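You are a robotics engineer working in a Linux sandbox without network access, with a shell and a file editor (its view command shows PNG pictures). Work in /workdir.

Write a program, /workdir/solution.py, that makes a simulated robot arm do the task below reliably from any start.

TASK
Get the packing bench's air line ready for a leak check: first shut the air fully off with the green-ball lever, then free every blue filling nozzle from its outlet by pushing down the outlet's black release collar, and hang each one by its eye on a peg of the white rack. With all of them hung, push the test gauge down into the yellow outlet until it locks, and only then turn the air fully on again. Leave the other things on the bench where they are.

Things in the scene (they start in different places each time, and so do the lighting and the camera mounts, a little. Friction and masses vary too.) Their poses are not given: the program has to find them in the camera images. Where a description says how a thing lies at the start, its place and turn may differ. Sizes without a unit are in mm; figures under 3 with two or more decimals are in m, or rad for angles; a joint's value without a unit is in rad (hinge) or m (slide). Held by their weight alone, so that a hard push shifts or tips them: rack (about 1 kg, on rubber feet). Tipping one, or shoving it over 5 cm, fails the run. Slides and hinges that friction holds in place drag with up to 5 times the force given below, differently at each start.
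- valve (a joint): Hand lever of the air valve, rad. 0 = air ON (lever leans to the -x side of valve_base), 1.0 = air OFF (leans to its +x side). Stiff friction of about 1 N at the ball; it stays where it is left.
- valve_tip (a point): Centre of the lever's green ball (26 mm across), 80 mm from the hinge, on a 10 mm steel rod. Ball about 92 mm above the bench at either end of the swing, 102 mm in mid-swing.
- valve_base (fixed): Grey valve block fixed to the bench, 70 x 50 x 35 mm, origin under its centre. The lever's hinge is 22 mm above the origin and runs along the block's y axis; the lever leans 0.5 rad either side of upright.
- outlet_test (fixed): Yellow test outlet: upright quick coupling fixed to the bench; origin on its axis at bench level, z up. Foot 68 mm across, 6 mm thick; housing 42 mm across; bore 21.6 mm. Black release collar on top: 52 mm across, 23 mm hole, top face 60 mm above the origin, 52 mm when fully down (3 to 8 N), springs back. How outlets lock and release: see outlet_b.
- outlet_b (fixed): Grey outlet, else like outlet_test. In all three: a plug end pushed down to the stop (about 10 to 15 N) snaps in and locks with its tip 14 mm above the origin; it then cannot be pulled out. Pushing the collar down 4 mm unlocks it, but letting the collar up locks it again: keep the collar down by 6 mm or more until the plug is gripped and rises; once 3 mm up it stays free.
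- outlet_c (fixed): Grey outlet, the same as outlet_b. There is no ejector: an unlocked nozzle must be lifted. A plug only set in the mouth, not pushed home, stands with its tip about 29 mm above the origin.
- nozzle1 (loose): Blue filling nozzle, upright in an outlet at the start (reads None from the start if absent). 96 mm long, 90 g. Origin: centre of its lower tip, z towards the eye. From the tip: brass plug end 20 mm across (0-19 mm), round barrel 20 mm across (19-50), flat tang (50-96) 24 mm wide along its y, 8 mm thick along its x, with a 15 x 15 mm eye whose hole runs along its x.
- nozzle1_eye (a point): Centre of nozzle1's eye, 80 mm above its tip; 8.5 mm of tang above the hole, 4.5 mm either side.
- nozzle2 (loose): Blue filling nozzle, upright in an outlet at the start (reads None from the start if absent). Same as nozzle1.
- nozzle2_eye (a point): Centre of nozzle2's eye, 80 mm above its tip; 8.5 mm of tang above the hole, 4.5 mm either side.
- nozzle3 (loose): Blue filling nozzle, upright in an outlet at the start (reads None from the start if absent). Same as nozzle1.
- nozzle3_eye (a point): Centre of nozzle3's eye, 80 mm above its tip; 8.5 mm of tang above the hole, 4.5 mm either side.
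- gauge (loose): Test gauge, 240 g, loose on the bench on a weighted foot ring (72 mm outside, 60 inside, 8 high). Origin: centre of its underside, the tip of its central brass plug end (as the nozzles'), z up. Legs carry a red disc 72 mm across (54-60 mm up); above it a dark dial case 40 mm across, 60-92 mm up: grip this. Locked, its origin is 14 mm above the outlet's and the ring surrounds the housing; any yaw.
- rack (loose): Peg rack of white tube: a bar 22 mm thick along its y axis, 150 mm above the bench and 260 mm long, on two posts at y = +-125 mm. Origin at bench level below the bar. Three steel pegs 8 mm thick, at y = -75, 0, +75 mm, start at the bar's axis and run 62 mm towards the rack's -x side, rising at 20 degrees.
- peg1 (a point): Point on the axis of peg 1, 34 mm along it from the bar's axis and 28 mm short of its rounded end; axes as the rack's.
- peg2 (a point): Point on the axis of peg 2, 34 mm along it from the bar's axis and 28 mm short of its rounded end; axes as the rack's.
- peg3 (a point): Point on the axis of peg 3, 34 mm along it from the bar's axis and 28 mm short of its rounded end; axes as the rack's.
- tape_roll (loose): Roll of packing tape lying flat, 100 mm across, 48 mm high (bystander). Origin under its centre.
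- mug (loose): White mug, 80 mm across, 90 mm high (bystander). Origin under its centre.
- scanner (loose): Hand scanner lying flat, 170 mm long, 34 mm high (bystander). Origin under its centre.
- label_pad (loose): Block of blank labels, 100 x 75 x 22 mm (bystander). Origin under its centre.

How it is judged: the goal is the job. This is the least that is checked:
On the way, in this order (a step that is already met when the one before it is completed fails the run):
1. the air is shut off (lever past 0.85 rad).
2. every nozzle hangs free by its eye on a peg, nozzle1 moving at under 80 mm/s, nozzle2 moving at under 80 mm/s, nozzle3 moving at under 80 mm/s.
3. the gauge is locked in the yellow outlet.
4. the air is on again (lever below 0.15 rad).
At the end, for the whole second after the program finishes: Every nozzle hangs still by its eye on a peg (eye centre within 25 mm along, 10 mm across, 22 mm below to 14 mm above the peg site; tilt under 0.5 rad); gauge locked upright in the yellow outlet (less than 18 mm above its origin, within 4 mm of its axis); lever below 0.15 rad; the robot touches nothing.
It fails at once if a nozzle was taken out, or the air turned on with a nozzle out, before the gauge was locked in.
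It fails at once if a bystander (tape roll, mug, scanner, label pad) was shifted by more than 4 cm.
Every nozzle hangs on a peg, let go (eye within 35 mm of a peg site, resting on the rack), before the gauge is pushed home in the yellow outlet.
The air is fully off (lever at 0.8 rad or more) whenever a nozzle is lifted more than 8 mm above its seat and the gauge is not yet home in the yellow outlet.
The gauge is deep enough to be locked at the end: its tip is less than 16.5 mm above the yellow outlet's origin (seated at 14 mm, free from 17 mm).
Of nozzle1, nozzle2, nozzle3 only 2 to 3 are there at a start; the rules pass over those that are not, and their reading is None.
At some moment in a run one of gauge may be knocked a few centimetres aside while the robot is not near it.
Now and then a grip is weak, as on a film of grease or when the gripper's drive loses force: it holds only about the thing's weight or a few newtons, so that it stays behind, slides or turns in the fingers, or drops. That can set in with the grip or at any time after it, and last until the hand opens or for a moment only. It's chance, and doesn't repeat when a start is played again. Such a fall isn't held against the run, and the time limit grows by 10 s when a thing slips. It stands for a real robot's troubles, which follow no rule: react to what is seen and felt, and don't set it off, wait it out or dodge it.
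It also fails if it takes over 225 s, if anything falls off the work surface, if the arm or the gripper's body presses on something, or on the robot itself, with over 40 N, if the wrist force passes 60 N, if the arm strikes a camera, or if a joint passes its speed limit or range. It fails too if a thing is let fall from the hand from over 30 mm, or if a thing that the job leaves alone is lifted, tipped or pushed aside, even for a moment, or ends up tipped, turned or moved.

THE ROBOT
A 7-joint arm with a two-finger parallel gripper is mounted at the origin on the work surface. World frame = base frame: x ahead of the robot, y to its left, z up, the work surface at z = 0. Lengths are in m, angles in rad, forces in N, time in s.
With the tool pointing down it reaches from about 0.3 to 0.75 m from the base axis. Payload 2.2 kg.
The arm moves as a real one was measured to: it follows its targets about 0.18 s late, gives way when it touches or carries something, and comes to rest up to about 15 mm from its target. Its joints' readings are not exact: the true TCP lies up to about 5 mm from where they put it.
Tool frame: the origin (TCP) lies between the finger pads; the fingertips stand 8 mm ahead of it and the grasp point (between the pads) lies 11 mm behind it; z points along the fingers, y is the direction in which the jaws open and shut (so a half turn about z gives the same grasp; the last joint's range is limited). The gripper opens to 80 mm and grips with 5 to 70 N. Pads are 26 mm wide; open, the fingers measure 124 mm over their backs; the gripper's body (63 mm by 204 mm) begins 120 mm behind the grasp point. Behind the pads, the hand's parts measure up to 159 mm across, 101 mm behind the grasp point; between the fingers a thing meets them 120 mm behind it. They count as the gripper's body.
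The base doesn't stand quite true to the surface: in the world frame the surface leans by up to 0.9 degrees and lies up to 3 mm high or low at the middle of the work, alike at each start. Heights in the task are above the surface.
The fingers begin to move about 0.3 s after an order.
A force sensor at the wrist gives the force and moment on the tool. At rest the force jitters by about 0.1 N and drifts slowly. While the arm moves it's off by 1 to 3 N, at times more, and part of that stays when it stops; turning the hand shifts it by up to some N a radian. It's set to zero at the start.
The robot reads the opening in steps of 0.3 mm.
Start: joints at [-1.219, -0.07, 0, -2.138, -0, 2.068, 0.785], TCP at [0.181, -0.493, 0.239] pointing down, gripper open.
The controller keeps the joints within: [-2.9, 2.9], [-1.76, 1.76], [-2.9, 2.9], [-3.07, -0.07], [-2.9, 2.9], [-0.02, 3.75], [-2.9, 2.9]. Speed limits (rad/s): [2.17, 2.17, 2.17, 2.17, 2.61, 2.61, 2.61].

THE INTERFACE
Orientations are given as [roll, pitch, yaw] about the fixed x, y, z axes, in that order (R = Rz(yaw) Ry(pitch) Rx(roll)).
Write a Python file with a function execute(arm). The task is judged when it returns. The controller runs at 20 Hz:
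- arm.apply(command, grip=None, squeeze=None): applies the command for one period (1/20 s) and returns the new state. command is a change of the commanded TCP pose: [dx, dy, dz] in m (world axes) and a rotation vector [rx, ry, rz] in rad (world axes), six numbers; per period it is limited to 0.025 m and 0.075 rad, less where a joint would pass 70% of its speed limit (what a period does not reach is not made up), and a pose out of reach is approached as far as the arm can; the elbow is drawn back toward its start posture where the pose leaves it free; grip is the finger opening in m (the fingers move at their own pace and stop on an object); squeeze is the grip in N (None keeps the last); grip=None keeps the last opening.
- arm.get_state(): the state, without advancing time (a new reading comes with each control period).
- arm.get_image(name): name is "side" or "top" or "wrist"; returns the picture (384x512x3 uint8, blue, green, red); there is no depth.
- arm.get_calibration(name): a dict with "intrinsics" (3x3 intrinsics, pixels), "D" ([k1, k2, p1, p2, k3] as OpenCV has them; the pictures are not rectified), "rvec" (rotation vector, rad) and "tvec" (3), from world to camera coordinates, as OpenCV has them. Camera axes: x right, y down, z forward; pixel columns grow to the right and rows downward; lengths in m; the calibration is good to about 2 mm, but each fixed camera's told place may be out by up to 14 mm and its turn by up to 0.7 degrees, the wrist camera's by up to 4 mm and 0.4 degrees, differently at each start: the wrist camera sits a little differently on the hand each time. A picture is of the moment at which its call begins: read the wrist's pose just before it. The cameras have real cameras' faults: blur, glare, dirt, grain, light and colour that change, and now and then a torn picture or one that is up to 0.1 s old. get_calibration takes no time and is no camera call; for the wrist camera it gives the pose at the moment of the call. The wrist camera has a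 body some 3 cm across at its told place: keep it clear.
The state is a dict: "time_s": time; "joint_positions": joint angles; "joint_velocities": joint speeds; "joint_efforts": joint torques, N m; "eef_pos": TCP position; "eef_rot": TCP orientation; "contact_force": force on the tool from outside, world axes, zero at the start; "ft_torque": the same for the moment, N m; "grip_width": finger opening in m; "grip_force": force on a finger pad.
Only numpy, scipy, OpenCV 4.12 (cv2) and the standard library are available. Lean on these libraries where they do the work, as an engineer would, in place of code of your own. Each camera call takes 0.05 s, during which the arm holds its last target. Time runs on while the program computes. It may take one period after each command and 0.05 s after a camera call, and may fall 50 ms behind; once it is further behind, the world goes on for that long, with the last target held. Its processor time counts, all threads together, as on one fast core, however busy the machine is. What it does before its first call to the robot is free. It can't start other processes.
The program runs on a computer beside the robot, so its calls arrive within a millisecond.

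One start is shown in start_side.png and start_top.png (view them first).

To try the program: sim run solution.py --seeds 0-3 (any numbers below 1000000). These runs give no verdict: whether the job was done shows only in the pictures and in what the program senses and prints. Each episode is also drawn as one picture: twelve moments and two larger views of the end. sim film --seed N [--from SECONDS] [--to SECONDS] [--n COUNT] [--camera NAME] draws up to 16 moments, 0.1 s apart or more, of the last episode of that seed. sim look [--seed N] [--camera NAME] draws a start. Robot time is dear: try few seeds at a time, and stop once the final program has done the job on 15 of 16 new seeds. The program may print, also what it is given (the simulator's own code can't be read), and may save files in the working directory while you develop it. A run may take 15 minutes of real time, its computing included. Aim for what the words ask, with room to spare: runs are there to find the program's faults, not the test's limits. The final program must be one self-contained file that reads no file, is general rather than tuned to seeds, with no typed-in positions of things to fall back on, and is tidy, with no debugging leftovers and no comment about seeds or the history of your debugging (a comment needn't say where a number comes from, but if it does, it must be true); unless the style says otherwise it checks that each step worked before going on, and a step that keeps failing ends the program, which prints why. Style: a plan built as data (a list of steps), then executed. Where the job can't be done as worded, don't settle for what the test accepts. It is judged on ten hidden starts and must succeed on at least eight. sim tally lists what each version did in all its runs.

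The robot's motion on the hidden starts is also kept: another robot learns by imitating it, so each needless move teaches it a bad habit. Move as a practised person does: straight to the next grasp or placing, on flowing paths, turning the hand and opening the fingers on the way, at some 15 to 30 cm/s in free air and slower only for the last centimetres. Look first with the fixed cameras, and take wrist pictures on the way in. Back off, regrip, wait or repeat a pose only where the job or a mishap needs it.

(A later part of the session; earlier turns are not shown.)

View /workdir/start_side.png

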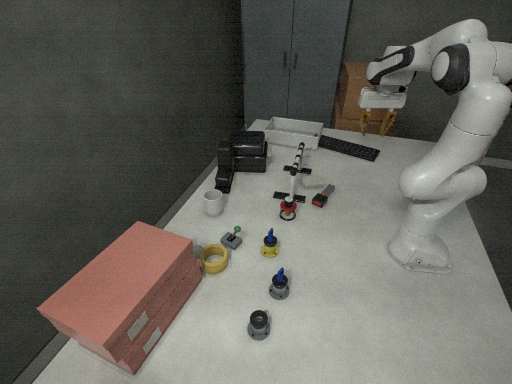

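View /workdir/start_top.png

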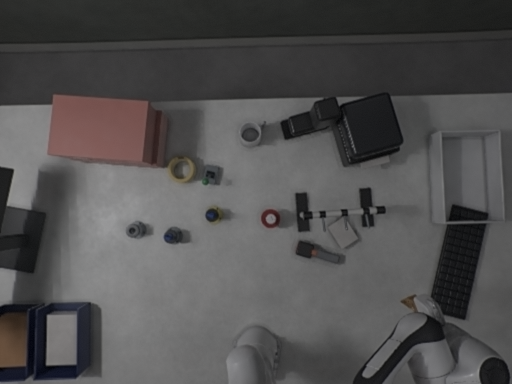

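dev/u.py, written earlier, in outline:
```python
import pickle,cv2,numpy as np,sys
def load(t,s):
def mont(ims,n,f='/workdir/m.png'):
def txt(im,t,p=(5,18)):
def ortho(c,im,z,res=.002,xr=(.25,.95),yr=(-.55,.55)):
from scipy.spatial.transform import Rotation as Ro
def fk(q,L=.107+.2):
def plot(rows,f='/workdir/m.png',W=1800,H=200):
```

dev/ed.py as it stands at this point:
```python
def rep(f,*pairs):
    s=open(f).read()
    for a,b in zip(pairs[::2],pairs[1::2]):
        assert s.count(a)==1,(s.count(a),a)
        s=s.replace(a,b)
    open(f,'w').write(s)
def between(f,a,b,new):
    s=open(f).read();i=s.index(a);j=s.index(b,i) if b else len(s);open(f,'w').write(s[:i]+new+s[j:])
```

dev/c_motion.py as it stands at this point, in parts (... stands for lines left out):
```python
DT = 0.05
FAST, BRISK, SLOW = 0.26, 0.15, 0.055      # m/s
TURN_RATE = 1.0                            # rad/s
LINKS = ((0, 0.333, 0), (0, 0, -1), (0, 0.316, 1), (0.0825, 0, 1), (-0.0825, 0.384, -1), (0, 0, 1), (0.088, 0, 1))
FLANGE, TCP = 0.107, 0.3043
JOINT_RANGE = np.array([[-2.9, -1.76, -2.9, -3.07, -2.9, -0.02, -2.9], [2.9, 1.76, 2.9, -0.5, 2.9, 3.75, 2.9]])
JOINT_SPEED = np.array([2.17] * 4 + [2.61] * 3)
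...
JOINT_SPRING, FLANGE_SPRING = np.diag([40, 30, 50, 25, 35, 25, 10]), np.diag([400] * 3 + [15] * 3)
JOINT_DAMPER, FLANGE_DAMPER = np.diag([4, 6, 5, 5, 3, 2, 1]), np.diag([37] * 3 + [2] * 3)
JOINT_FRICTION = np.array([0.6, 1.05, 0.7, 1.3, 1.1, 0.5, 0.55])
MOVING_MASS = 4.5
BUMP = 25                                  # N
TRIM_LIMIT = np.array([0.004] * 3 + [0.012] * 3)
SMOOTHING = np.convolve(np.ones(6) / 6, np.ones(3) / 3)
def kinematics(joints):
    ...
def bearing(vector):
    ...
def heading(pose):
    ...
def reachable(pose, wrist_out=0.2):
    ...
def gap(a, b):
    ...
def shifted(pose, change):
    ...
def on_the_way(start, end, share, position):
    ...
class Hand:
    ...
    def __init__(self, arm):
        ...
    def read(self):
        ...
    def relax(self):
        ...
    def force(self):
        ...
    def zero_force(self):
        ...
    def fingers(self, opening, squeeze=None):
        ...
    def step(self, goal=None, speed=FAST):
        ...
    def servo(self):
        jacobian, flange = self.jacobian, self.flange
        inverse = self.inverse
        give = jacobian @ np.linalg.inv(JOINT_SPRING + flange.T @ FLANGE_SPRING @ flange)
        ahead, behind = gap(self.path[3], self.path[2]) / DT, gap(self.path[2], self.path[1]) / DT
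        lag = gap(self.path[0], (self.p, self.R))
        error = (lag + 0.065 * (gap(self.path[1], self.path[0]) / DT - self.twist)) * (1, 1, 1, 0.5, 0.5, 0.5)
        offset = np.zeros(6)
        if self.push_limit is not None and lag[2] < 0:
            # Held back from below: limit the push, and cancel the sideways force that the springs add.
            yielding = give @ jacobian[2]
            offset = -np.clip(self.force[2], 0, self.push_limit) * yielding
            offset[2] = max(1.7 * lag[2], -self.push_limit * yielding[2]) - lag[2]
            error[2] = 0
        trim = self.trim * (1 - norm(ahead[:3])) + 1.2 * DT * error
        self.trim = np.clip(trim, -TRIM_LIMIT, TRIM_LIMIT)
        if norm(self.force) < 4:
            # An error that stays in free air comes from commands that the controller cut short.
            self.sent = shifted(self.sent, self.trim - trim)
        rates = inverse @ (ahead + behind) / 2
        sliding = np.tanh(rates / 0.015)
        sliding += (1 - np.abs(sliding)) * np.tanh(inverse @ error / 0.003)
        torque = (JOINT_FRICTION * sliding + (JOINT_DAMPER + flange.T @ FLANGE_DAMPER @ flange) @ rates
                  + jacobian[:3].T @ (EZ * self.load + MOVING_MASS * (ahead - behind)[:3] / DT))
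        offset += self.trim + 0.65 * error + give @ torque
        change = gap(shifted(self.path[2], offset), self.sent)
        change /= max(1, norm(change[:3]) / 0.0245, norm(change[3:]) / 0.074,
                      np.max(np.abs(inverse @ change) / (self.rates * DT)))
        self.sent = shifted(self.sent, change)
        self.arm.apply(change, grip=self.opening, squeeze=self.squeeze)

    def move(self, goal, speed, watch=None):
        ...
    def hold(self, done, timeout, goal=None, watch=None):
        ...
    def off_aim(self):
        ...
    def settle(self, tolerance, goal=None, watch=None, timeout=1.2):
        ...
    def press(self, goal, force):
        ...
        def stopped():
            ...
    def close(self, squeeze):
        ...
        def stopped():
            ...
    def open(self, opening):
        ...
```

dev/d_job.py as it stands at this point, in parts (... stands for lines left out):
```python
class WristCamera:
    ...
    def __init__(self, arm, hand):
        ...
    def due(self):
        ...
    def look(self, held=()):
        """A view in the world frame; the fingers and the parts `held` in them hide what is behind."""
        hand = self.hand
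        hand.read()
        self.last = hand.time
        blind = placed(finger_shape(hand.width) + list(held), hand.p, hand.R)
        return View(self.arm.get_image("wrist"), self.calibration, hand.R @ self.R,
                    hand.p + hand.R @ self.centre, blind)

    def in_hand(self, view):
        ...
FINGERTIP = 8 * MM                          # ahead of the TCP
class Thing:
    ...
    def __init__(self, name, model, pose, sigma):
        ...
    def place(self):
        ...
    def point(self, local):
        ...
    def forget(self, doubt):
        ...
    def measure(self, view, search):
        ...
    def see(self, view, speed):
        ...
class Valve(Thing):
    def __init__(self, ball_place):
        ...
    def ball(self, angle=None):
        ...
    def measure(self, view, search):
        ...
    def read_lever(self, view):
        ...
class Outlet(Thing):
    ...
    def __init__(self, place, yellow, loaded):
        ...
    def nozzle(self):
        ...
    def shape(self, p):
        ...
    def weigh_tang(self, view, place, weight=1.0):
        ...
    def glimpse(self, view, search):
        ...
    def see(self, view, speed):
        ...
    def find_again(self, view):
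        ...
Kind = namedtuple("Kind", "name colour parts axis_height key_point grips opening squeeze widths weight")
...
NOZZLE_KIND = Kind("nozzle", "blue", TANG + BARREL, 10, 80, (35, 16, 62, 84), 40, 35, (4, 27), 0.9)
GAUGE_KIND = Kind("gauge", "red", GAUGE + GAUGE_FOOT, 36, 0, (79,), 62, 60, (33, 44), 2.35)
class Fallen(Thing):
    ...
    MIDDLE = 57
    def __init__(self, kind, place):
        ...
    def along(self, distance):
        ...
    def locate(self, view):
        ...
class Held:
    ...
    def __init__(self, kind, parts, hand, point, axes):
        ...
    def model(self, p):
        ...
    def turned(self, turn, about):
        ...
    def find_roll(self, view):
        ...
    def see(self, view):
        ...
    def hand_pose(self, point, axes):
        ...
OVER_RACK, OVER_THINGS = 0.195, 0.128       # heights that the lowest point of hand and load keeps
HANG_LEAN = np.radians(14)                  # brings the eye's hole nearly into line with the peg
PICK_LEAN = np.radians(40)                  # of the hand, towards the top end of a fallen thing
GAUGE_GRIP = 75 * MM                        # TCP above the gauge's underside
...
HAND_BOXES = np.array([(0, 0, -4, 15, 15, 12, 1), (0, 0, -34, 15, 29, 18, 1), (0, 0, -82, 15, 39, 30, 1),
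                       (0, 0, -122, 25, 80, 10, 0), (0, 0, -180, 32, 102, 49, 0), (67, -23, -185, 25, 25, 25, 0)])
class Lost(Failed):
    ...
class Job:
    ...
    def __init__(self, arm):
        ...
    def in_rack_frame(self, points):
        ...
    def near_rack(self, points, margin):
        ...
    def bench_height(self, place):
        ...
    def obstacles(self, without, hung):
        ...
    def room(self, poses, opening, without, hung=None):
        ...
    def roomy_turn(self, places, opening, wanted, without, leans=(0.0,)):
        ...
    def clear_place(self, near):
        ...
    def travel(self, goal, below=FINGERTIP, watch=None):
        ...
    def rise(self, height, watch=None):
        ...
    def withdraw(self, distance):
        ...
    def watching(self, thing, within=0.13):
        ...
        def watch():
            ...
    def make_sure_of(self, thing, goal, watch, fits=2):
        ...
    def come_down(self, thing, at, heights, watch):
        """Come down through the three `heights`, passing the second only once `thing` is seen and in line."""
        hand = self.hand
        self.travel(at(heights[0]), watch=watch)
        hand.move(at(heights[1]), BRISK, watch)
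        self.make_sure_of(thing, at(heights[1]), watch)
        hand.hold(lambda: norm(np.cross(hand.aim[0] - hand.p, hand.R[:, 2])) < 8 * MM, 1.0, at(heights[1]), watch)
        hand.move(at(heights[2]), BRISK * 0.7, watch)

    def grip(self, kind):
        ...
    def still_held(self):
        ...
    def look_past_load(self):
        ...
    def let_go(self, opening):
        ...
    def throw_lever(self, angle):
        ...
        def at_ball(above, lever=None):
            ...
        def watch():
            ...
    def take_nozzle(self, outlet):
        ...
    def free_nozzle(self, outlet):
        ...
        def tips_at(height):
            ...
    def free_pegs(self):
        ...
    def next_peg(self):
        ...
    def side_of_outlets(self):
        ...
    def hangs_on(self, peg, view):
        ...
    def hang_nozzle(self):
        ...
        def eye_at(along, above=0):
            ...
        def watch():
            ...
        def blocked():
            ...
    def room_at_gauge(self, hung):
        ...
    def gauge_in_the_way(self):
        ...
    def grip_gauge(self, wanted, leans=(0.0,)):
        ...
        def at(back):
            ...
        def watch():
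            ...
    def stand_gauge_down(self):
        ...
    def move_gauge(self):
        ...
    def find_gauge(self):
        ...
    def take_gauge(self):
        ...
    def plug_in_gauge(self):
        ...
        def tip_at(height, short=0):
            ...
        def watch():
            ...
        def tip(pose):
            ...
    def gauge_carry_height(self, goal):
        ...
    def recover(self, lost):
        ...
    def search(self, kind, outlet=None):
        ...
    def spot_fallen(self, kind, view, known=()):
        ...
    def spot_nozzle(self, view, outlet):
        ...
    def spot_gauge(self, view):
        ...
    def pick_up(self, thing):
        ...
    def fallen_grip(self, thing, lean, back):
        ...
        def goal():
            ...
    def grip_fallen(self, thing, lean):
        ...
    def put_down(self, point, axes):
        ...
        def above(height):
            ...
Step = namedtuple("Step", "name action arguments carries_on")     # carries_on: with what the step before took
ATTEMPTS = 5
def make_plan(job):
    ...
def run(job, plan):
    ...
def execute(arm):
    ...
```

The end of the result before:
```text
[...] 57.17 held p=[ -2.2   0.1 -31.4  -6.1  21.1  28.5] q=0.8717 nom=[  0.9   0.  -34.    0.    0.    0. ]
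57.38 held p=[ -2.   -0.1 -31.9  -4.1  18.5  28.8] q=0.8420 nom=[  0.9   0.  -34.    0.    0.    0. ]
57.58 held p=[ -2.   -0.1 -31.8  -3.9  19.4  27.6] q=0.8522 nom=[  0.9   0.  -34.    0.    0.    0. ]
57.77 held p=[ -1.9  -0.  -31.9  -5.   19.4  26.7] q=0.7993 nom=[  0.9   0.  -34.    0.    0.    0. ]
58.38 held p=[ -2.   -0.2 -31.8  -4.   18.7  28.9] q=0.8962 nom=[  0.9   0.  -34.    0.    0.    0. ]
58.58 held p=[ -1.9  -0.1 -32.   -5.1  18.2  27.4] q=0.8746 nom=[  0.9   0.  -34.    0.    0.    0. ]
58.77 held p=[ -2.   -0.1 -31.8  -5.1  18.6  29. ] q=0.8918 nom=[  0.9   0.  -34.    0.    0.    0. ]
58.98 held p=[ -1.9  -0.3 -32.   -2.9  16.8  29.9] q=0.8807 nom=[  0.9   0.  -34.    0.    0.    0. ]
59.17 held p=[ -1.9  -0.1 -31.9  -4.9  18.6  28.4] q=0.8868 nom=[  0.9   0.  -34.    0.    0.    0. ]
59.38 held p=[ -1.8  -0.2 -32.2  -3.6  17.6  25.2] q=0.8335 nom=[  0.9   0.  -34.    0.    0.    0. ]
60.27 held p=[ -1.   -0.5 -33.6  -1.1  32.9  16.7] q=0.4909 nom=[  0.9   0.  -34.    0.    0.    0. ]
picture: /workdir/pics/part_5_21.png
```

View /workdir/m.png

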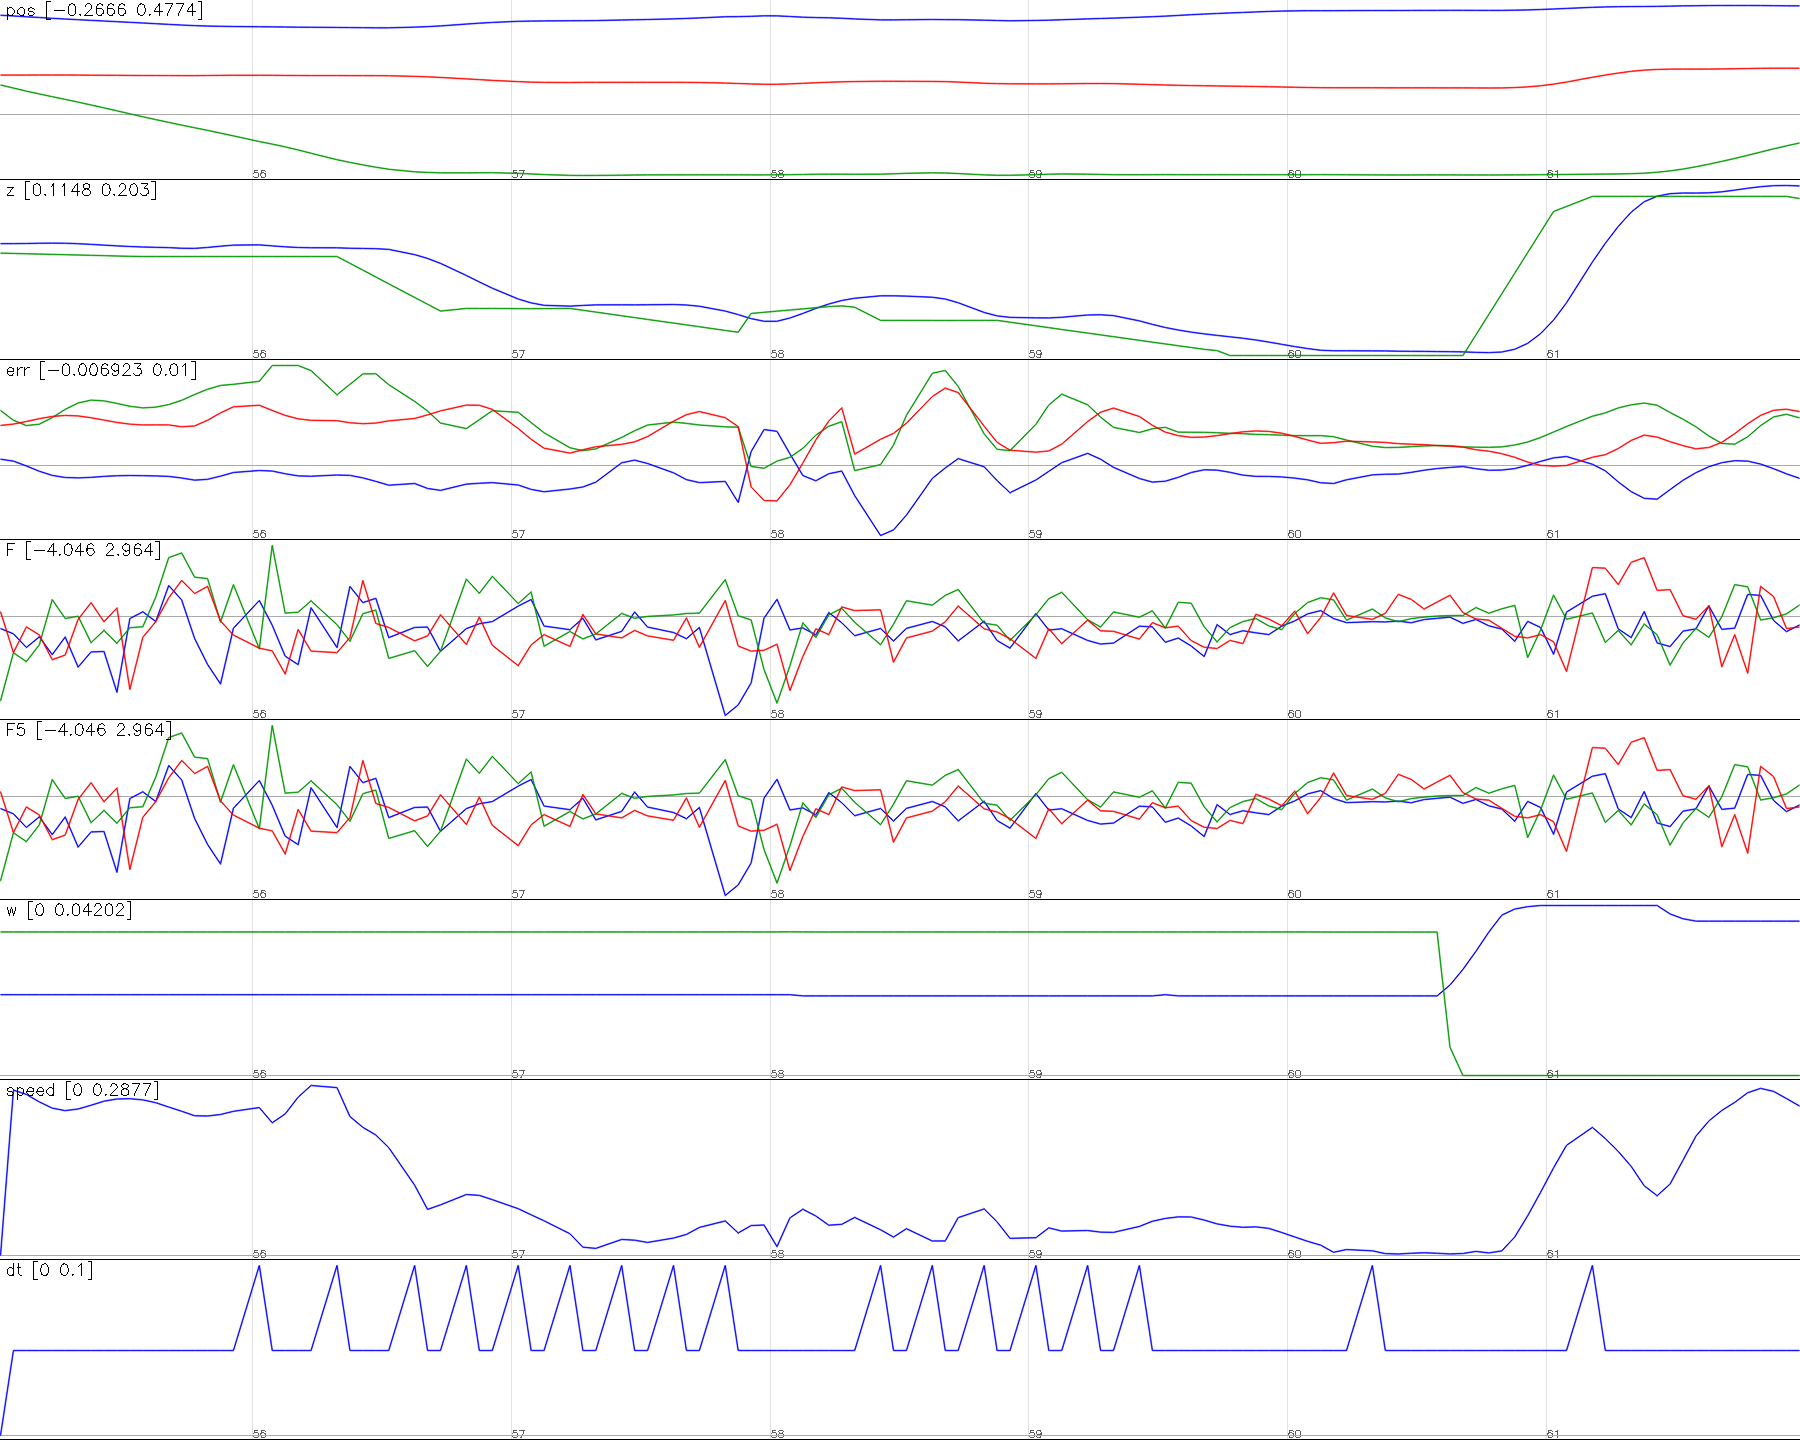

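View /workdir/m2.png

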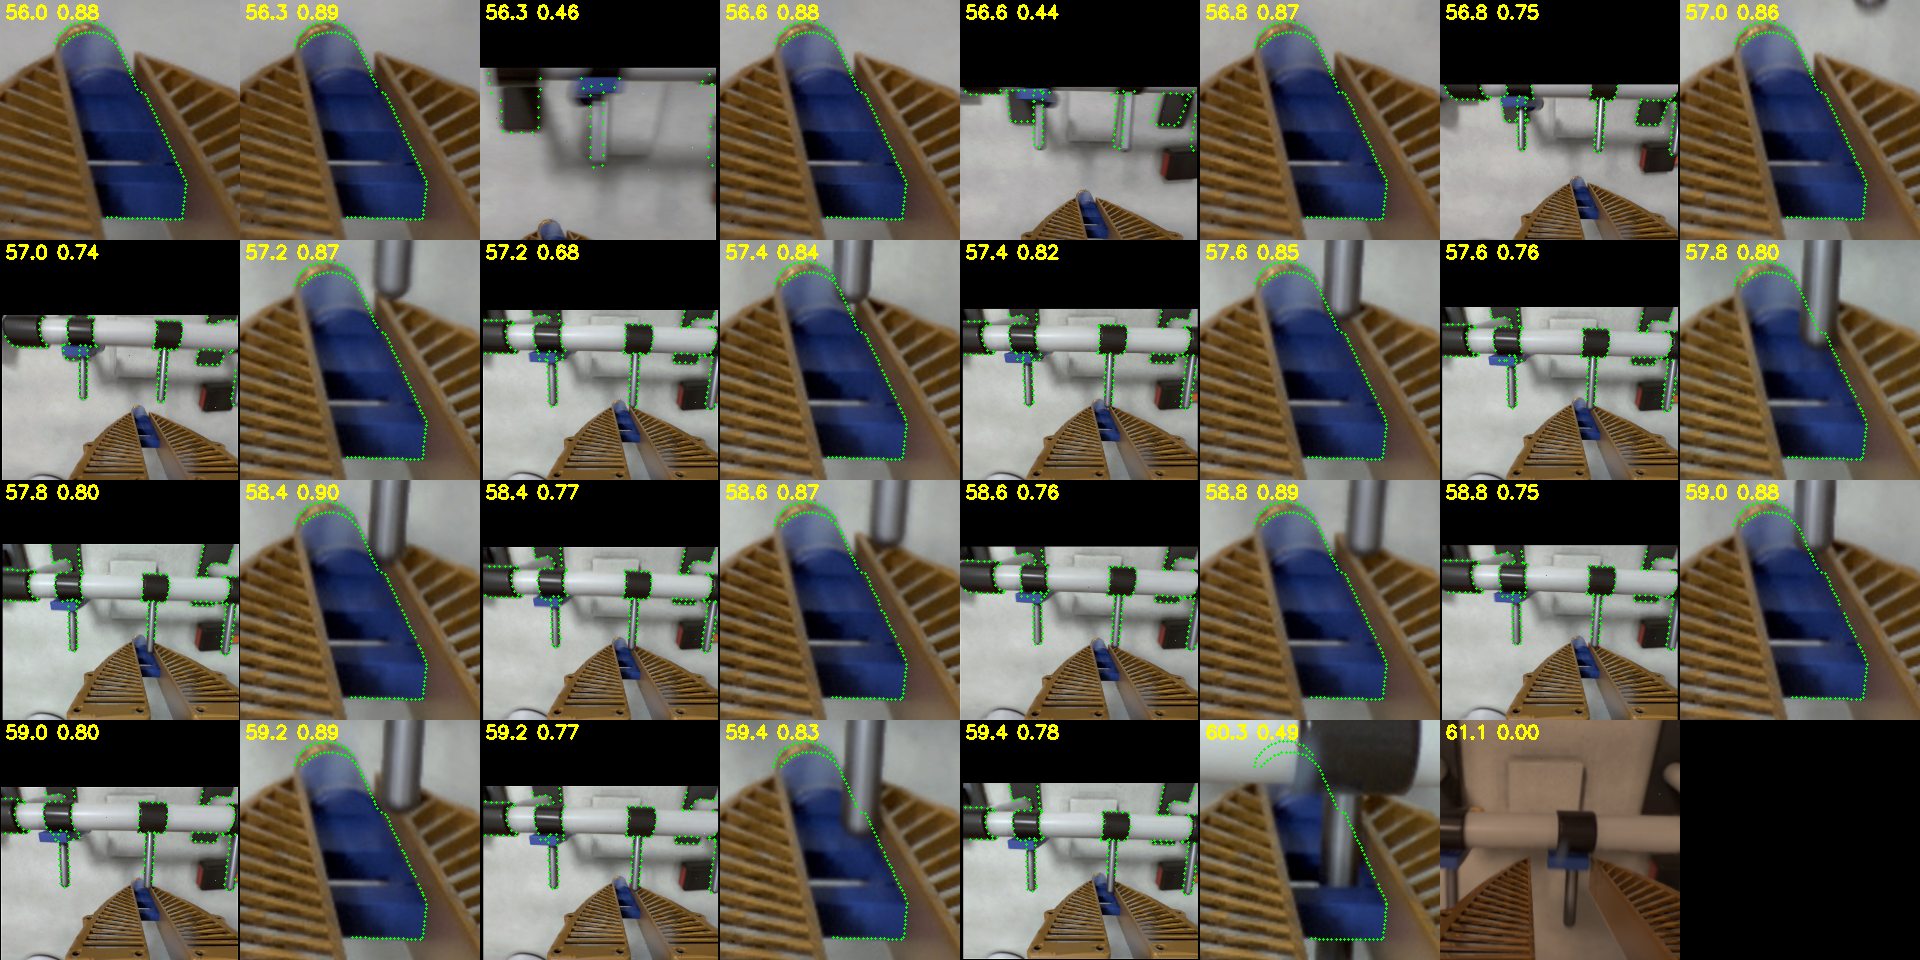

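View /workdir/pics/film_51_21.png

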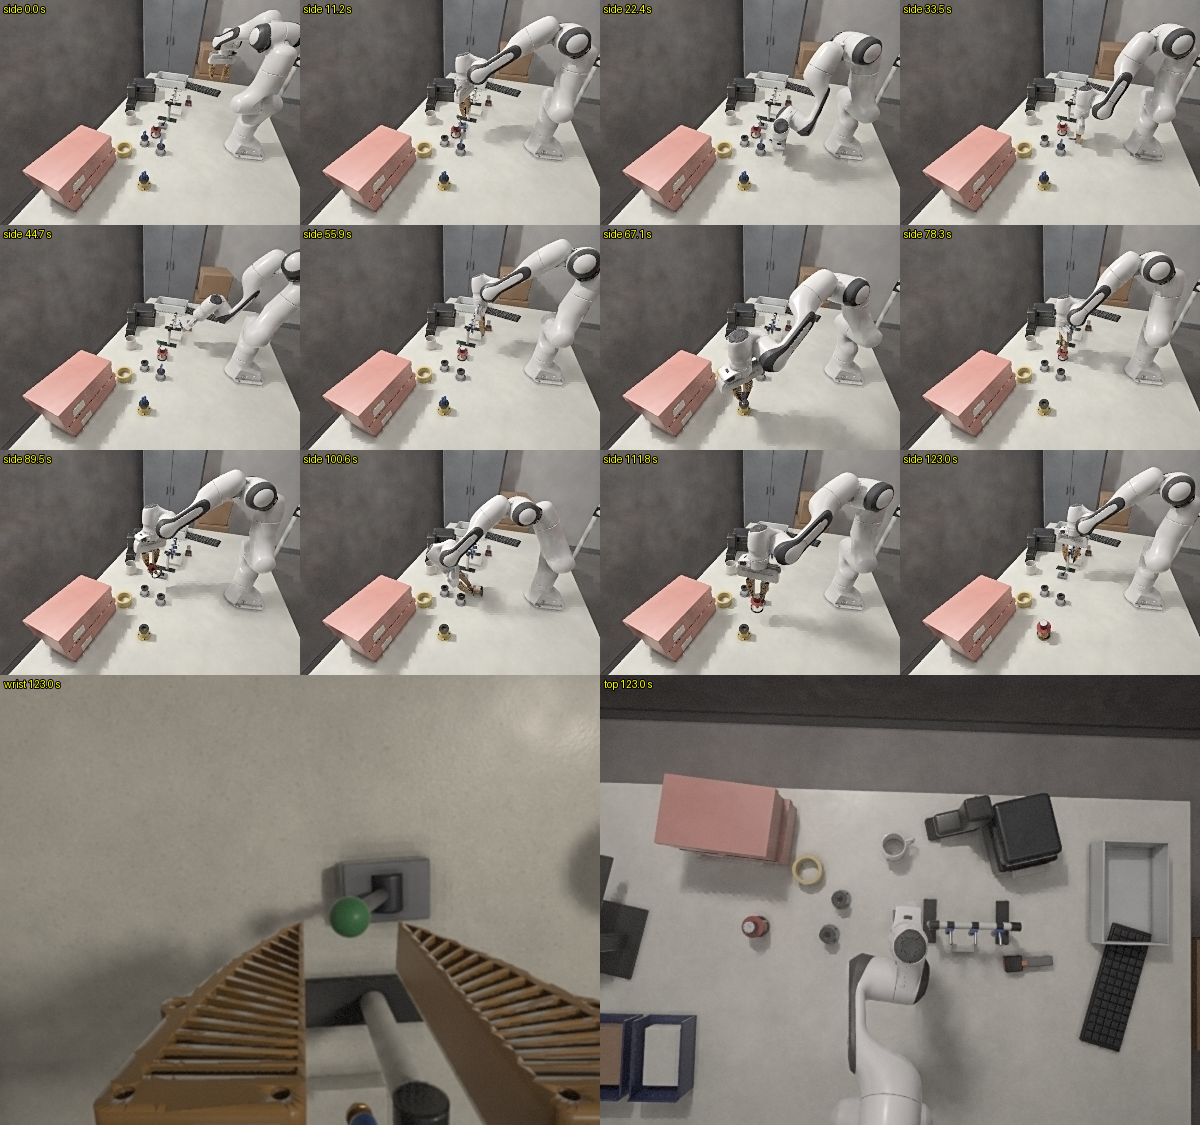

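```bash
cd /workdir/dev; cat > t_err.py <<'E'
from u import *
np.set_printoptions(precision=1)
rows=[]
for sd in sys.argv[1:]:
    St,I,LG=load('r',sd);t=np.array([s['time_s'] for s in St]);A=lambda k:np.array([s[k] for s in St])
    E=(A('eef_pos')-A('ref'))*1e3
    rows+=[('err '+sd,t,np.clip(E,-8,8)),('sent-pos',t,np.clip((A('sent')-A('eef_pos'))*1e3,-40,40))]
    R=[e['t'] for e in LG if e['name']=='rack']
    ends=[a for a,b in zip(R,R[1:]+[999]) if b-a>.5]
    print(sd,*[E[(t>a-.15)&(t<a+.35)].mean(0) for a in ends], 'q3',np.abs(A('joint_positions')[:,2]).max().round(2))
plot(rows,H=150)
E
python3 t_err.py 4 14 19 22 21; cat sur.py t_servo.py
```

View /workdir/m.png

```text
4 [-0.4 -0.4  0.8] [-0.3 -0.   0.8] [-0.2  0.2  0.8] q3 0.63
14 [0.5 0.1 0.5] [0.7 1.  0.5] q3 1.88
19 [-0.3  0.5  0.9] [0.  0.9 0.8] q3 0.46
22 [ 0.7  1.  -0.5] [ 0.9  0.9 -0.5] [ 0.9  1.3 -2. ] [ 1.7  2.9 -0.9] q3 0.44
21 [-2.2  5.2  2.8] [-2.9  1.5  2.4] [0.2 2.1 1. ] [-0.8  3.7  4. ] [0.7 2.2 1.3] [-1.1  4.   3.5] q3 0.57
from u import *
MS=[4.97,.647,3.229,3.588,1.226,1.667,.736+1.0]
CM=np.array([(0.0039,0.0021,-0.0476),(-0.0031,-0.0287,0.0035),(0.0275,0.0393,-0.0665),(-0.0532,0.1044,0.0275),(-0.012,0.041,-0.0384),(0.06,-0.0141,-0.0105),(0.005,-0.002,0.12)])
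IN=[.01,.02,.03,.025,.025,.005,.01]
def mass(q):
  T=np.eye(4);Z=[];O=[];M=np.eye(7)*.1
  for l,((a,d,al),th) in enumerate(zip(DH,q)):
    c,s,ca,sa=np.cos(th),np.sin(th),np.cos(al),np.sin(al)
    T=T@np.array([[c,-s,0,a],[s*ca,c*ca,-sa,-d*sa],[s*sa,c*sa,ca,d*ca],[0,0,0,1]]);Z.append(T[:3,2]);O.append(T[:3,3])
    Jv=np.cross(Z,T[:3,3]+T[:3,:3]@CM[l]-np.array(O));Zs=np.array(Z);M[:l+1,:l+1]+=MS[l]*Jv@Jv.T+IN[l]*Zs@Zs.T
  return M
class Sur:
  def __init__(s,fr=1.15,load=0,dl=7,dm=1.15):
    s.dl=dl;s.dm=dm;s.hist=[np.array([-1.219,-.07,0,-2.138,0,2.068,.785])]*3
    s.q=np.array([-1.219,-.07,0,-2.138,0,2.068,.785]);s.v=s.q*0;s.qd=s.q.copy();s.prev=s.q.copy();s.t=0;s.f=np.array([.55,.95,.65,1.2,1.,.45,.5])*fr;s.ft=s.v*0;s.load=load
    s.cp,s.cR,_=fk(s.q,.3043);s.log=[]
  def get_state(s):
    p,R,_=fk(s.q,.3043)
    return dict(time_s=s.t,joint_positions=s.q.copy(),joint_velocities=s.v.copy(),eef_pos=p,eef_rot=Ro.from_matrix(R).as_euler('xyz'),contact_force=np.array([0,0,-s.load]),ft_torque=np.zeros(3),grip_width=.08,grip_force=0)
  def apply(s,c,grip=None,squeeze=None):
    c=np.array(c,float);s.cp=s.cp+c[:3];s.cR=Ro.from_rotvec(c[3:]).as_matrix()@s.cR;s.prev=s.qd.copy()
    for it in range(2):
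      p,R,J=fk(s.qd,.3043);Ji=np.linalg.pinv(J);e=np.r_[s.cp-p,Ro.from_matrix(s.cR@R.T).as_rotvec()]
      s.qd=s.qd+Ji@e+(it==0)*.033*(np.eye(7)-Ji@J)@(-s.qd*[0,0,1,0,0,0,0])
    s.hist=s.hist[-3:]+[s.qd.copy()]
    J=fk(s.q,.107)[2];K=np.diag([40,30,50,25,35,25,10])+J.T@np.diag([400]*3+[15]*3)@J;D=np.diag([4,6,5,5,3,2,1])+J.T@np.diag([37]*3+[2]*3)@J
    M=mass(s.q);D=D*s.dm;h=.01;Ai=np.linalg.inv(M+h*D);ext=fk(s.q,.3043)[2][2]*-s.load
    for k in range(5):
      qd=s.hist[-1-int(np.ceil((s.dl-k)/5))] if k<s.dl else s.qd
      v=Ai@(M@s.v+h*(K@(qd-s.q)+ext+s.ft))
      for _ in range(6):
        for j in range(7):
          n=min(max(s.ft[j]-v[j]/(h*Ai[j,j]),-s.f[j]),s.f[j]);v=v+Ai[:,j]*h*(n-s.ft[j]);s.ft[j]=n
      s.v=v;s.q=s.q+h*v
    s.t+=.05;st=s.get_state();s.log.append(st);return st
if __name__=='__main__':
  L,I=load('p1',2);a=Sur();p=L[0]['eef_pos'];p=np.array([.181,-.4932,.24]);R=Ro.from_euler('xyz',[np.pi,-.0017,-1.219]);P=[];t=0
  for s in L[:800]:
    while a.t<s['time_s']-.075: a.apply(np.zeros(6))
    R2=Ro.from_rotvec(s['cr']);P.append(a.apply(np.r_[s['cp']-p,(R2*R.inv()).as_rotvec()])['eef_pos']-s['cp']);p=s['cp'];R=R2
  P=np.array(P);T=np.array([s['eef_pos']-s['cp'] for s in L[:800]]);print(np.abs(P-T).mean(0),np.abs(P-T).max(0))
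  plot([(str(k),np.arange(800)*.05,np.clip(np.c_[P[:,k],T[:,k]],-.03,.03)) for k in range(3)],H=300)
from sur import *
from collections import deque
exec(open('a_vision.py').read()+open('c_motion.py').read())
def trial(fr,dl=7,load=0,show=False):
    a=Sur(fr=fr,dl=dl,load=load);h=Hand(a);h.load=load*.85;E=[];M=[];rng=np.random.default_rng(1)
    def go(p,R,v,rec=False):
        while True:
            if len(E)%4==0 and not rec: a.apply(np.zeros(6))
            d=h.step((np.array(p),R),v);E.append(h.p-h.path[1][0])
            if rec:M.append(norm(E[-1]))
            if d:break
    def wait(n,rec=0):
        for i in range(n):
            h.step();E.append(h.p-h.path[-3][0])
            if i>=n-rec:M.append(norm(E[-1]))
    for (x,y,yaw),(rx,ry) in (((.55,.2,.6),(.48,-.2)),((.42,.4,-.5),(.6,-.05))):
        R=hand_down(yaw);go([x,y,.16],R,FAST);go([x+.004,y-.003,.1],R,BRISK);wait(4);go([x+.002,y-.001,.06],R,SLOW,1);wait(14,5)
        go([x+.002,y-.001,.18],R,BRISK);R=hand_down(0,.25);go([rx-.03,ry,.18],R,FAST);go([rx,ry,.145],R,BRISK);wait(10)
        go([rx,ry+.003,.143],R,SLOW);wait(16,5);go([rx+.047,ry+.003,.126],R,SLOW,1);wait(14,14);go([rx+.05,ry,.22],R,BRISK)
    V=np.array([s['joint_velocities'] for s in a.log]);E=np.array(E)
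    if show: return ('fr%.2f'%fr,np.arange(len(E))*.05,np.clip(E,-.008,.008))
    return np.sqrt(np.mean(np.square(M)))*1e3,np.max(M)*1e3,np.abs(np.diff(V,2,axis=0)).mean()*1e3
def ev(g):
    G.update(g);r=np.array([trial(1.15),trial(.95,8),trial(1.35,6,2.4)]);return r[:,0].mean()+.1*r[:,1].mean()+.05*r[:,2].mean(),r
if __name__=='__main__':
    from multiprocessing import Pool
    g=dict(G);best,r=ev(g);print(best,r);rng=np.random.default_rng(0)
    with Pool(4) as P:
      for it in range(8):
        c=[{k:min(v*np.exp(rng.normal()*(.08 if k=='d' else .3)),1 if k in('al','kr') else 99) for k,v in g.items()} for _ in range(8)]
        for gi,(s,ri) in zip(c,P.map(ev,c)):
            if s<best:best,g,r=s,gi,ri
    print(best,g,r);G.update(g);plot([trial(f,show=1) for f in (.95,1.15,1.35)],H=330)
```

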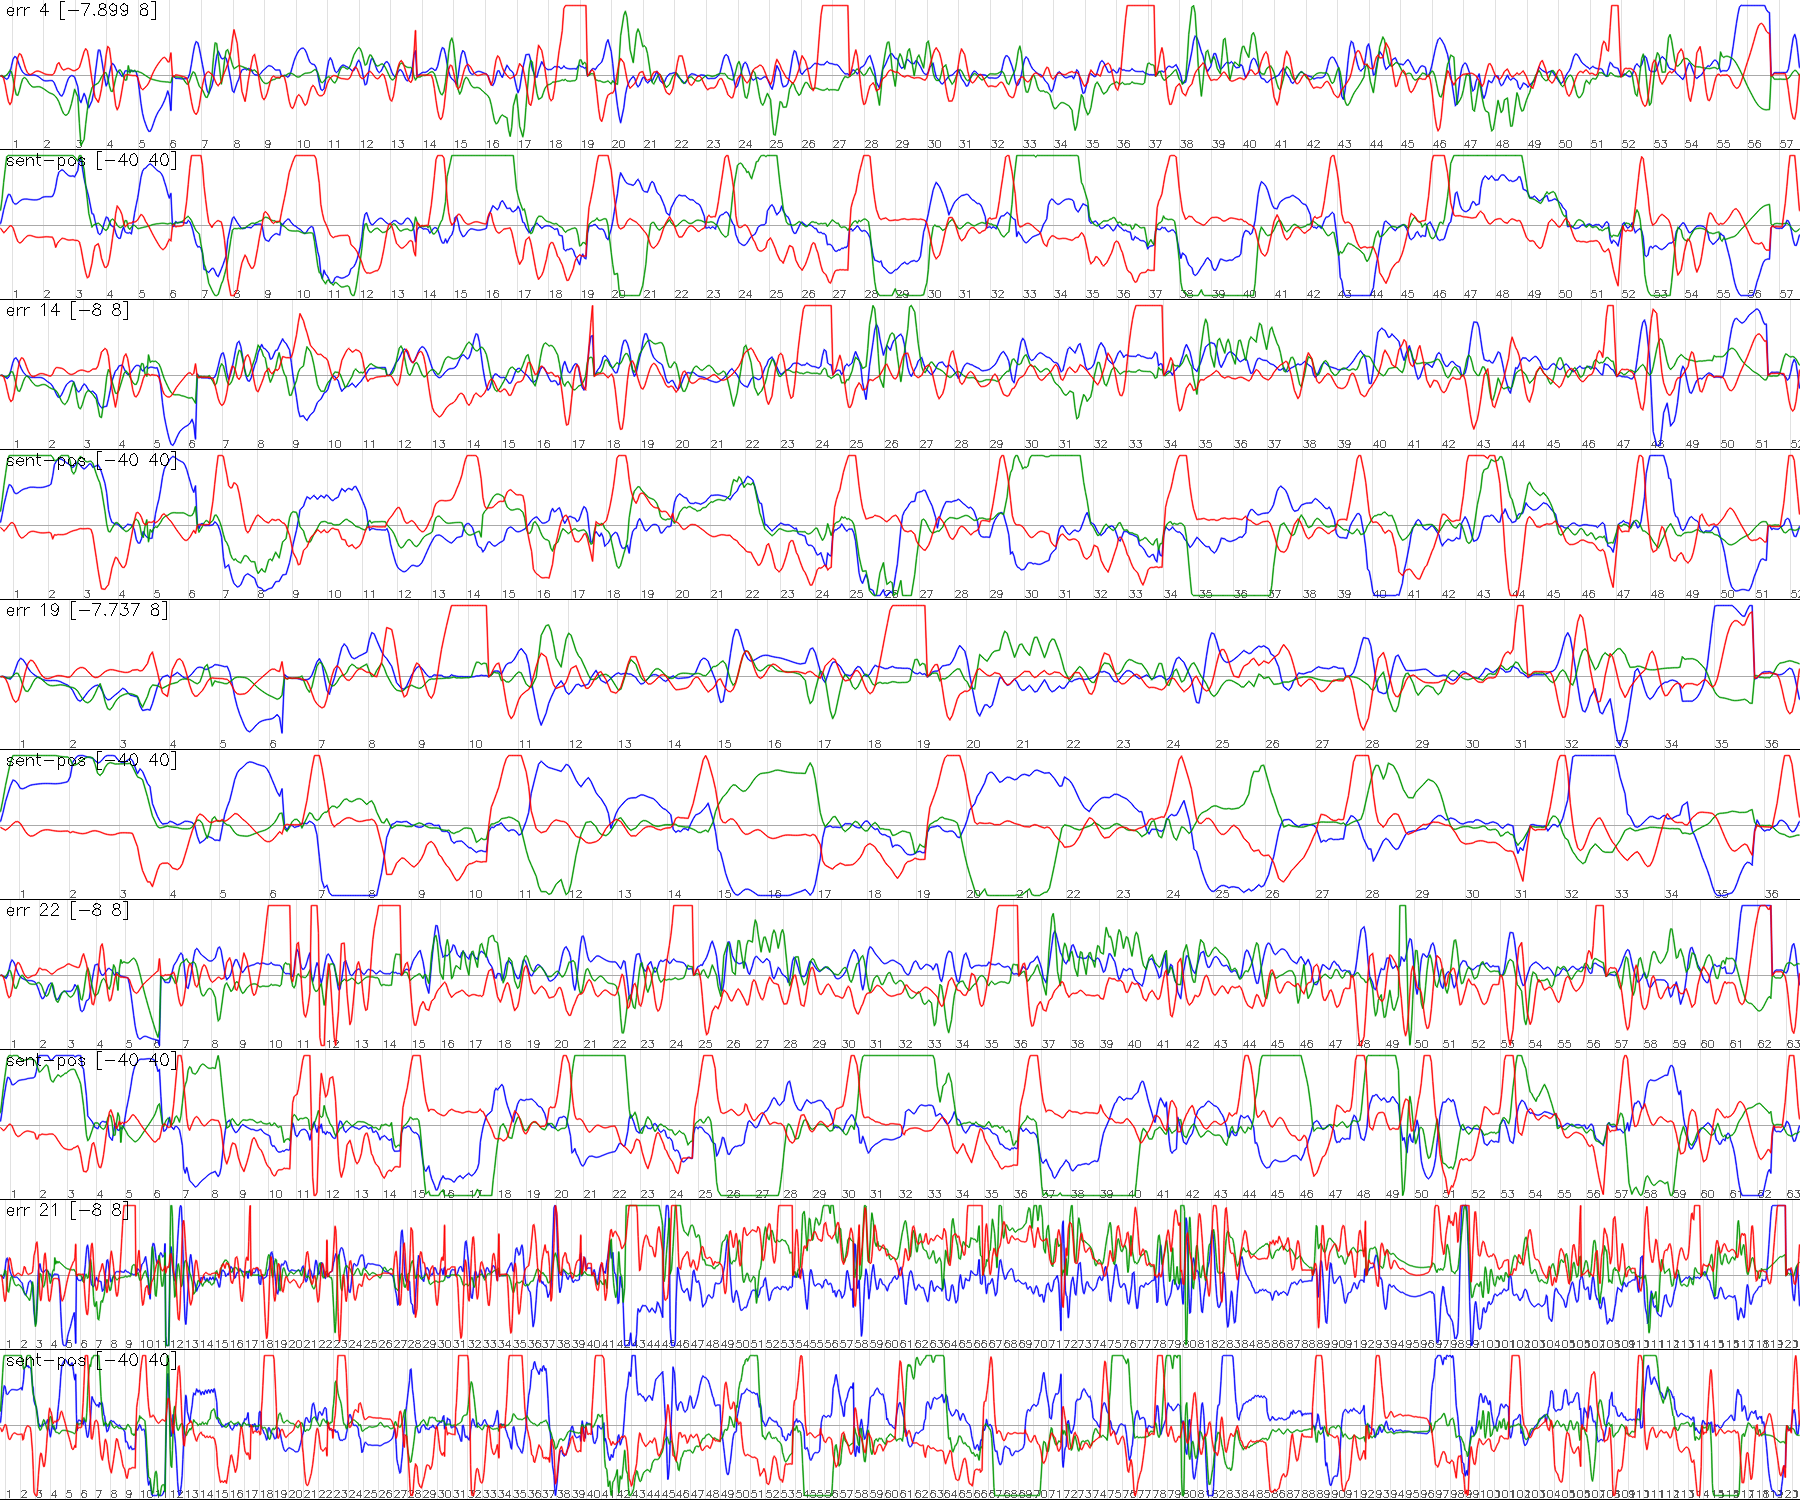

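```bash
cd /workdir/dev; python3 - <<'E'
from ed import *
rep('c_motion.py','''        if norm(self.force) < 4:
            # An error that stays in free air comes from commands that the controller cut short.
            self.sent = shifted(self.sent, self.trim - trim)
''','''        if norm(self.force) < 4 and self.push_limit is None:
            # An error that stays in free air comes from commands that the controller cut short.
            along = ahead[:3] * (ahead[:3] @ error[:3]) / (ahead[:3] @ ahead[:3] + 0.05 ** 2)
            self.sent = shifted(self.sent, self.trim - trim - 0.035 * (error - np.r_[along, 0, 0, 0]))
''')
rep('d_job.py','''        hand = self.hand
        hand.relax()
        if lost:''','''        hand = self.hand
        if hand.push_limit is not None or norm(hand.force) > 6:
            hand.relax()
        if lost:''')
E
cat > t_s2.py <<'E'
from t_servo import *
import t_servo
for a in ((1.15,),(.95,8),(1.35,6,2.4)): print(trial(*a))
E
python3 t_s2.py; cp c_motion.py /tmp/c.py; sed -i 's/- 0.035 \*/- 0.0 */' c_motion.py; python3 t_s2.py; cp /tmp/c.py c_motion.py
python3 - <<'E'
from u import *
np.set_printoptions(precision=2)
St,I,LG=load('r',14)
for s in St[130:520:14]: print('%.1f'%s['time_s'],s['joint_positions'],s['eef_pos'])
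St,I,LG=load('r',21)
for s in [s for s in St if 40<s['time_s']<46][::6]: print('%.1f'%s['time_s'],s['joint_positions'],s['eef_pos'],s['joint_velocities'])
E
```

```text
(np.float64(1.172372599140881), np.float64(2.4384692592399513), np.float64(16.223955403897907))
(np.float64(1.2278770897325384), np.float64(3.158113476167313), np.float64(15.184235046227057))
(np.float64(1.2110608696672713), np.float64(2.7347416760569345), np.float64(18.086940112133213))
(np.float64(1.155081225983471), np.float64(2.3193252124153787), np.float64(16.082323697677403))
(np.float64(1.1771625872201557), np.float64(2.9746592082249346), np.float64(15.049335252665538))
(np.float64(1.2030860372953431), np.float64(2.555864849151074), np.float64(17.929426913362516))
7.3 [ 0.06  0.34  0.11 -1.79 -0.08  2.15  0.99] [0.64 0.09 0.17]
8.2 [-0.   -0.09 -0.   -2.38  0.06  2.6   0.66] [0.57 0.   0.2 ]
9.1 [ 0.45 -0.52 -0.78 -2.88  0.51  3.11 -0.31] [ 0.48 -0.12  0.19]
10.0 [ 1.15 -0.55 -1.45 -2.81  0.5   3.4  -0.43] [ 0.51 -0.12  0.13]
10.9 [ 1.58 -0.66 -1.84 -2.67  0.44  3.53 -0.43] [ 0.56 -0.11  0.08]
11.7 [ 1.64 -0.68 -1.88 -2.65  0.44  3.55 -0.43] [ 0.57 -0.1   0.08]
12.3 [ 1.52 -0.41 -1.75 -2.68  0.52  3.33 -0.34] [ 0.53 -0.11  0.09]
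13.1 [ 0.86 -0.15 -1.12 -2.72  0.46  3.03 -0.16] [ 0.49 -0.12  0.1 ]
13.8 [ 0.46 -0.18 -0.77 -2.73  0.27  2.91 -0.01] [ 0.47 -0.12  0.11]
14.4 [ 0.13 -0.38 -0.47 -2.67  0.05  2.63  0.18] [ 0.47 -0.12  0.19]
15.2 [ 0.25 -0.52 -0.71 -2.7   0.22  2.49 -0.44] [ 0.44 -0.1   0.2 ]
15.8 [ 0.42 -0.52 -1.   -2.6   0.33  2.19 -1.08] [ 0.4  -0.08  0.21]
16.6 [ 0.64 -0.14 -1.23 -2.61  0.76  2.22 -1.56] [ 0.4  -0.07  0.11]
17.2 [ 0.43  0.09 -1.   -2.57  0.97  2.14 -1.75] [ 0.4  -0.08  0.08]
17.9 [ 0.18  0.13 -0.75 -2.55  1.01  2.14 -1.79] [ 0.41 -0.07  0.06]
18.6 [-0.06 -0.03 -0.64 -2.51  0.77  2.05 -1.65] [ 0.39 -0.12  0.13]
19.4 [-0.16 -0.39 -0.3  -2.74  0.75  2.38 -1.05] [ 0.42 -0.07  0.18]
20.1 [-0.25 -0.51  0.18 -2.81  0.66  2.66 -0.19] [ 0.46 -0.01  0.2 ]
20.8 [-0.39 -0.41  0.52 -2.67  0.33  2.64  0.66] [0.49 0.04 0.2 ]
21.4 [-0.46 -0.18  0.67 -2.44  0.01  2.52  1.41] [0.52 0.09 0.19]
22.4 [-0.19  0.34  0.56 -1.9  -0.21  2.18  2.16] [0.59 0.2  0.15]
23.2 [-0.04  0.47  0.4  -1.91 -0.23  2.32  2.2 ] [0.59 0.21 0.07]
23.9 [ 0.05  0.48  0.31 -1.92 -0.22  2.36  2.2 ] [0.59 0.2  0.06]
24.6 [ 0.1   0.46  0.25 -1.92 -0.15  2.36  2.15] [0.59 0.2  0.06]
25.4 [ 0.12  0.27  0.21 -1.88 -0.05  2.11  2.01] [0.58 0.19 0.17]
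26.3 [-0.   -0.03  0.08 -2.24  0.04  2.06  1.1 ] [0.47 0.05 0.17]
27.2 [-0.09  0.13 -0.02 -2.09 -0.08  1.98  0.5 ] [ 0.49 -0.08  0.15]
28.1 [-0.08  0.24 -0.01 -2.   -0.08  2.    0.52] [ 0.52 -0.07  0.13]
40.0 [ 0.21  0.47  0.02 -2.09 -0.01  1.89  0.79] [0.37 0.08 0.01] [ 0.   -0.01 -0.    0.    0.   -0.    0.  ]
40.3 [ 0.21  0.47  0.02 -2.09 -0.01  1.89  0.79] [0.37 0.08 0.01] [ 0. -0. -0. -0.  0. -0.  0.]
40.6 [ 0.21  0.42  0.02 -2.11 -0.01  1.86  0.79] [0.36 0.08 0.03] [-0.   -0.41 -0.   -0.04  0.   -0.37  0.  ]
40.9 [ 0.21  0.26  0.02 -2.1  -0.01  1.71  0.79] [0.37 0.08 0.11] [ 0.   -0.48  0.    0.12 -0.   -0.57 -0.  ]
41.3 [ 0.21  0.11  0.01 -2.06 -0.02  1.55  0.79] [0.37 0.07 0.19] [-0.   -0.43 -0.12 -0.15 -0.14 -0.01  0.04]
41.7 [ 0.16 -0.17 -0.04 -2.34 -0.12  1.8   0.87] [0.37 0.01 0.19] [-0.25 -0.89 -0.15 -0.97 -0.36  0.92  0.19]
42.1 [ 0.05 -0.46 -0.07 -2.66 -0.25  2.11  0.95] [ 0.36 -0.05  0.19] [-0.33 -0.69 -0.04 -0.77 -0.34  0.78  0.24]
42.4 [-0.13 -0.68 -0.14 -2.94 -0.47  2.48  1.07] [ 0.35 -0.13  0.18] [-0.3  -0.55 -0.62 -0.69 -1.3   0.82  0.63]
42.8 [-0.04 -0.81 -0.48 -3.05 -1.01  2.58  1.38] [ 0.35 -0.16  0.17] [ 0.12  0.04 -0.77 -0.07 -1.36  0.56  0.82]
43.2 [-0.04 -0.6  -0.57 -2.99 -1.3   2.79  1.64] [ 0.37 -0.18  0.15] [ 0.06  0.76  0.09  0.37 -0.51  0.41  0.73]
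43.6 [-0.04 -0.45 -0.54 -2.93 -1.43  2.87  1.8 ] [ 0.39 -0.17  0.13] [-0.05  0.    0.    0.01 -0.08  0.06  0.07]
44.0 [-0.06 -0.45 -0.54 -2.93 -1.5   2.89  1.87] [ 0.39 -0.17  0.13] [-0.02  0.02 -0.   -0.   -0.14  0.02  0.14]
44.4 [-0.08 -0.43 -0.55 -2.93 -1.54  2.92  1.9 ] [ 0.39 -0.18  0.13] [-0.05  0.05  0.    0.01 -0.    0.07 -0.  ]
44.8 [-0.08 -0.39 -0.52 -2.9  -1.61  2.94  1.99] [ 0.39 -0.18  0.13] [-0.    0.28  0.09  0.19 -0.28  0.11  0.41]
45.2 [-0.08 -0.29 -0.49 -2.83 -1.68  2.98  2.11] [ 0.41 -0.18  0.12] [-0.01  0.17  0.1   0.12  0.    0.03  0.04]
45.5 [-0.1  -0.32 -0.46 -2.86 -1.44  2.96  1.89] [ 0.41 -0.17  0.12] [-0.1  -0.55 -0.   -0.4   0.87 -0.22 -1.1 ]
45.9 [-0.12 -0.45 -0.46 -2.94 -1.31  2.91  1.73] [ 0.39 -0.17  0.13] [ 0.44  0.25  0.    0.23  0.92 -0.27 -0.53]
```

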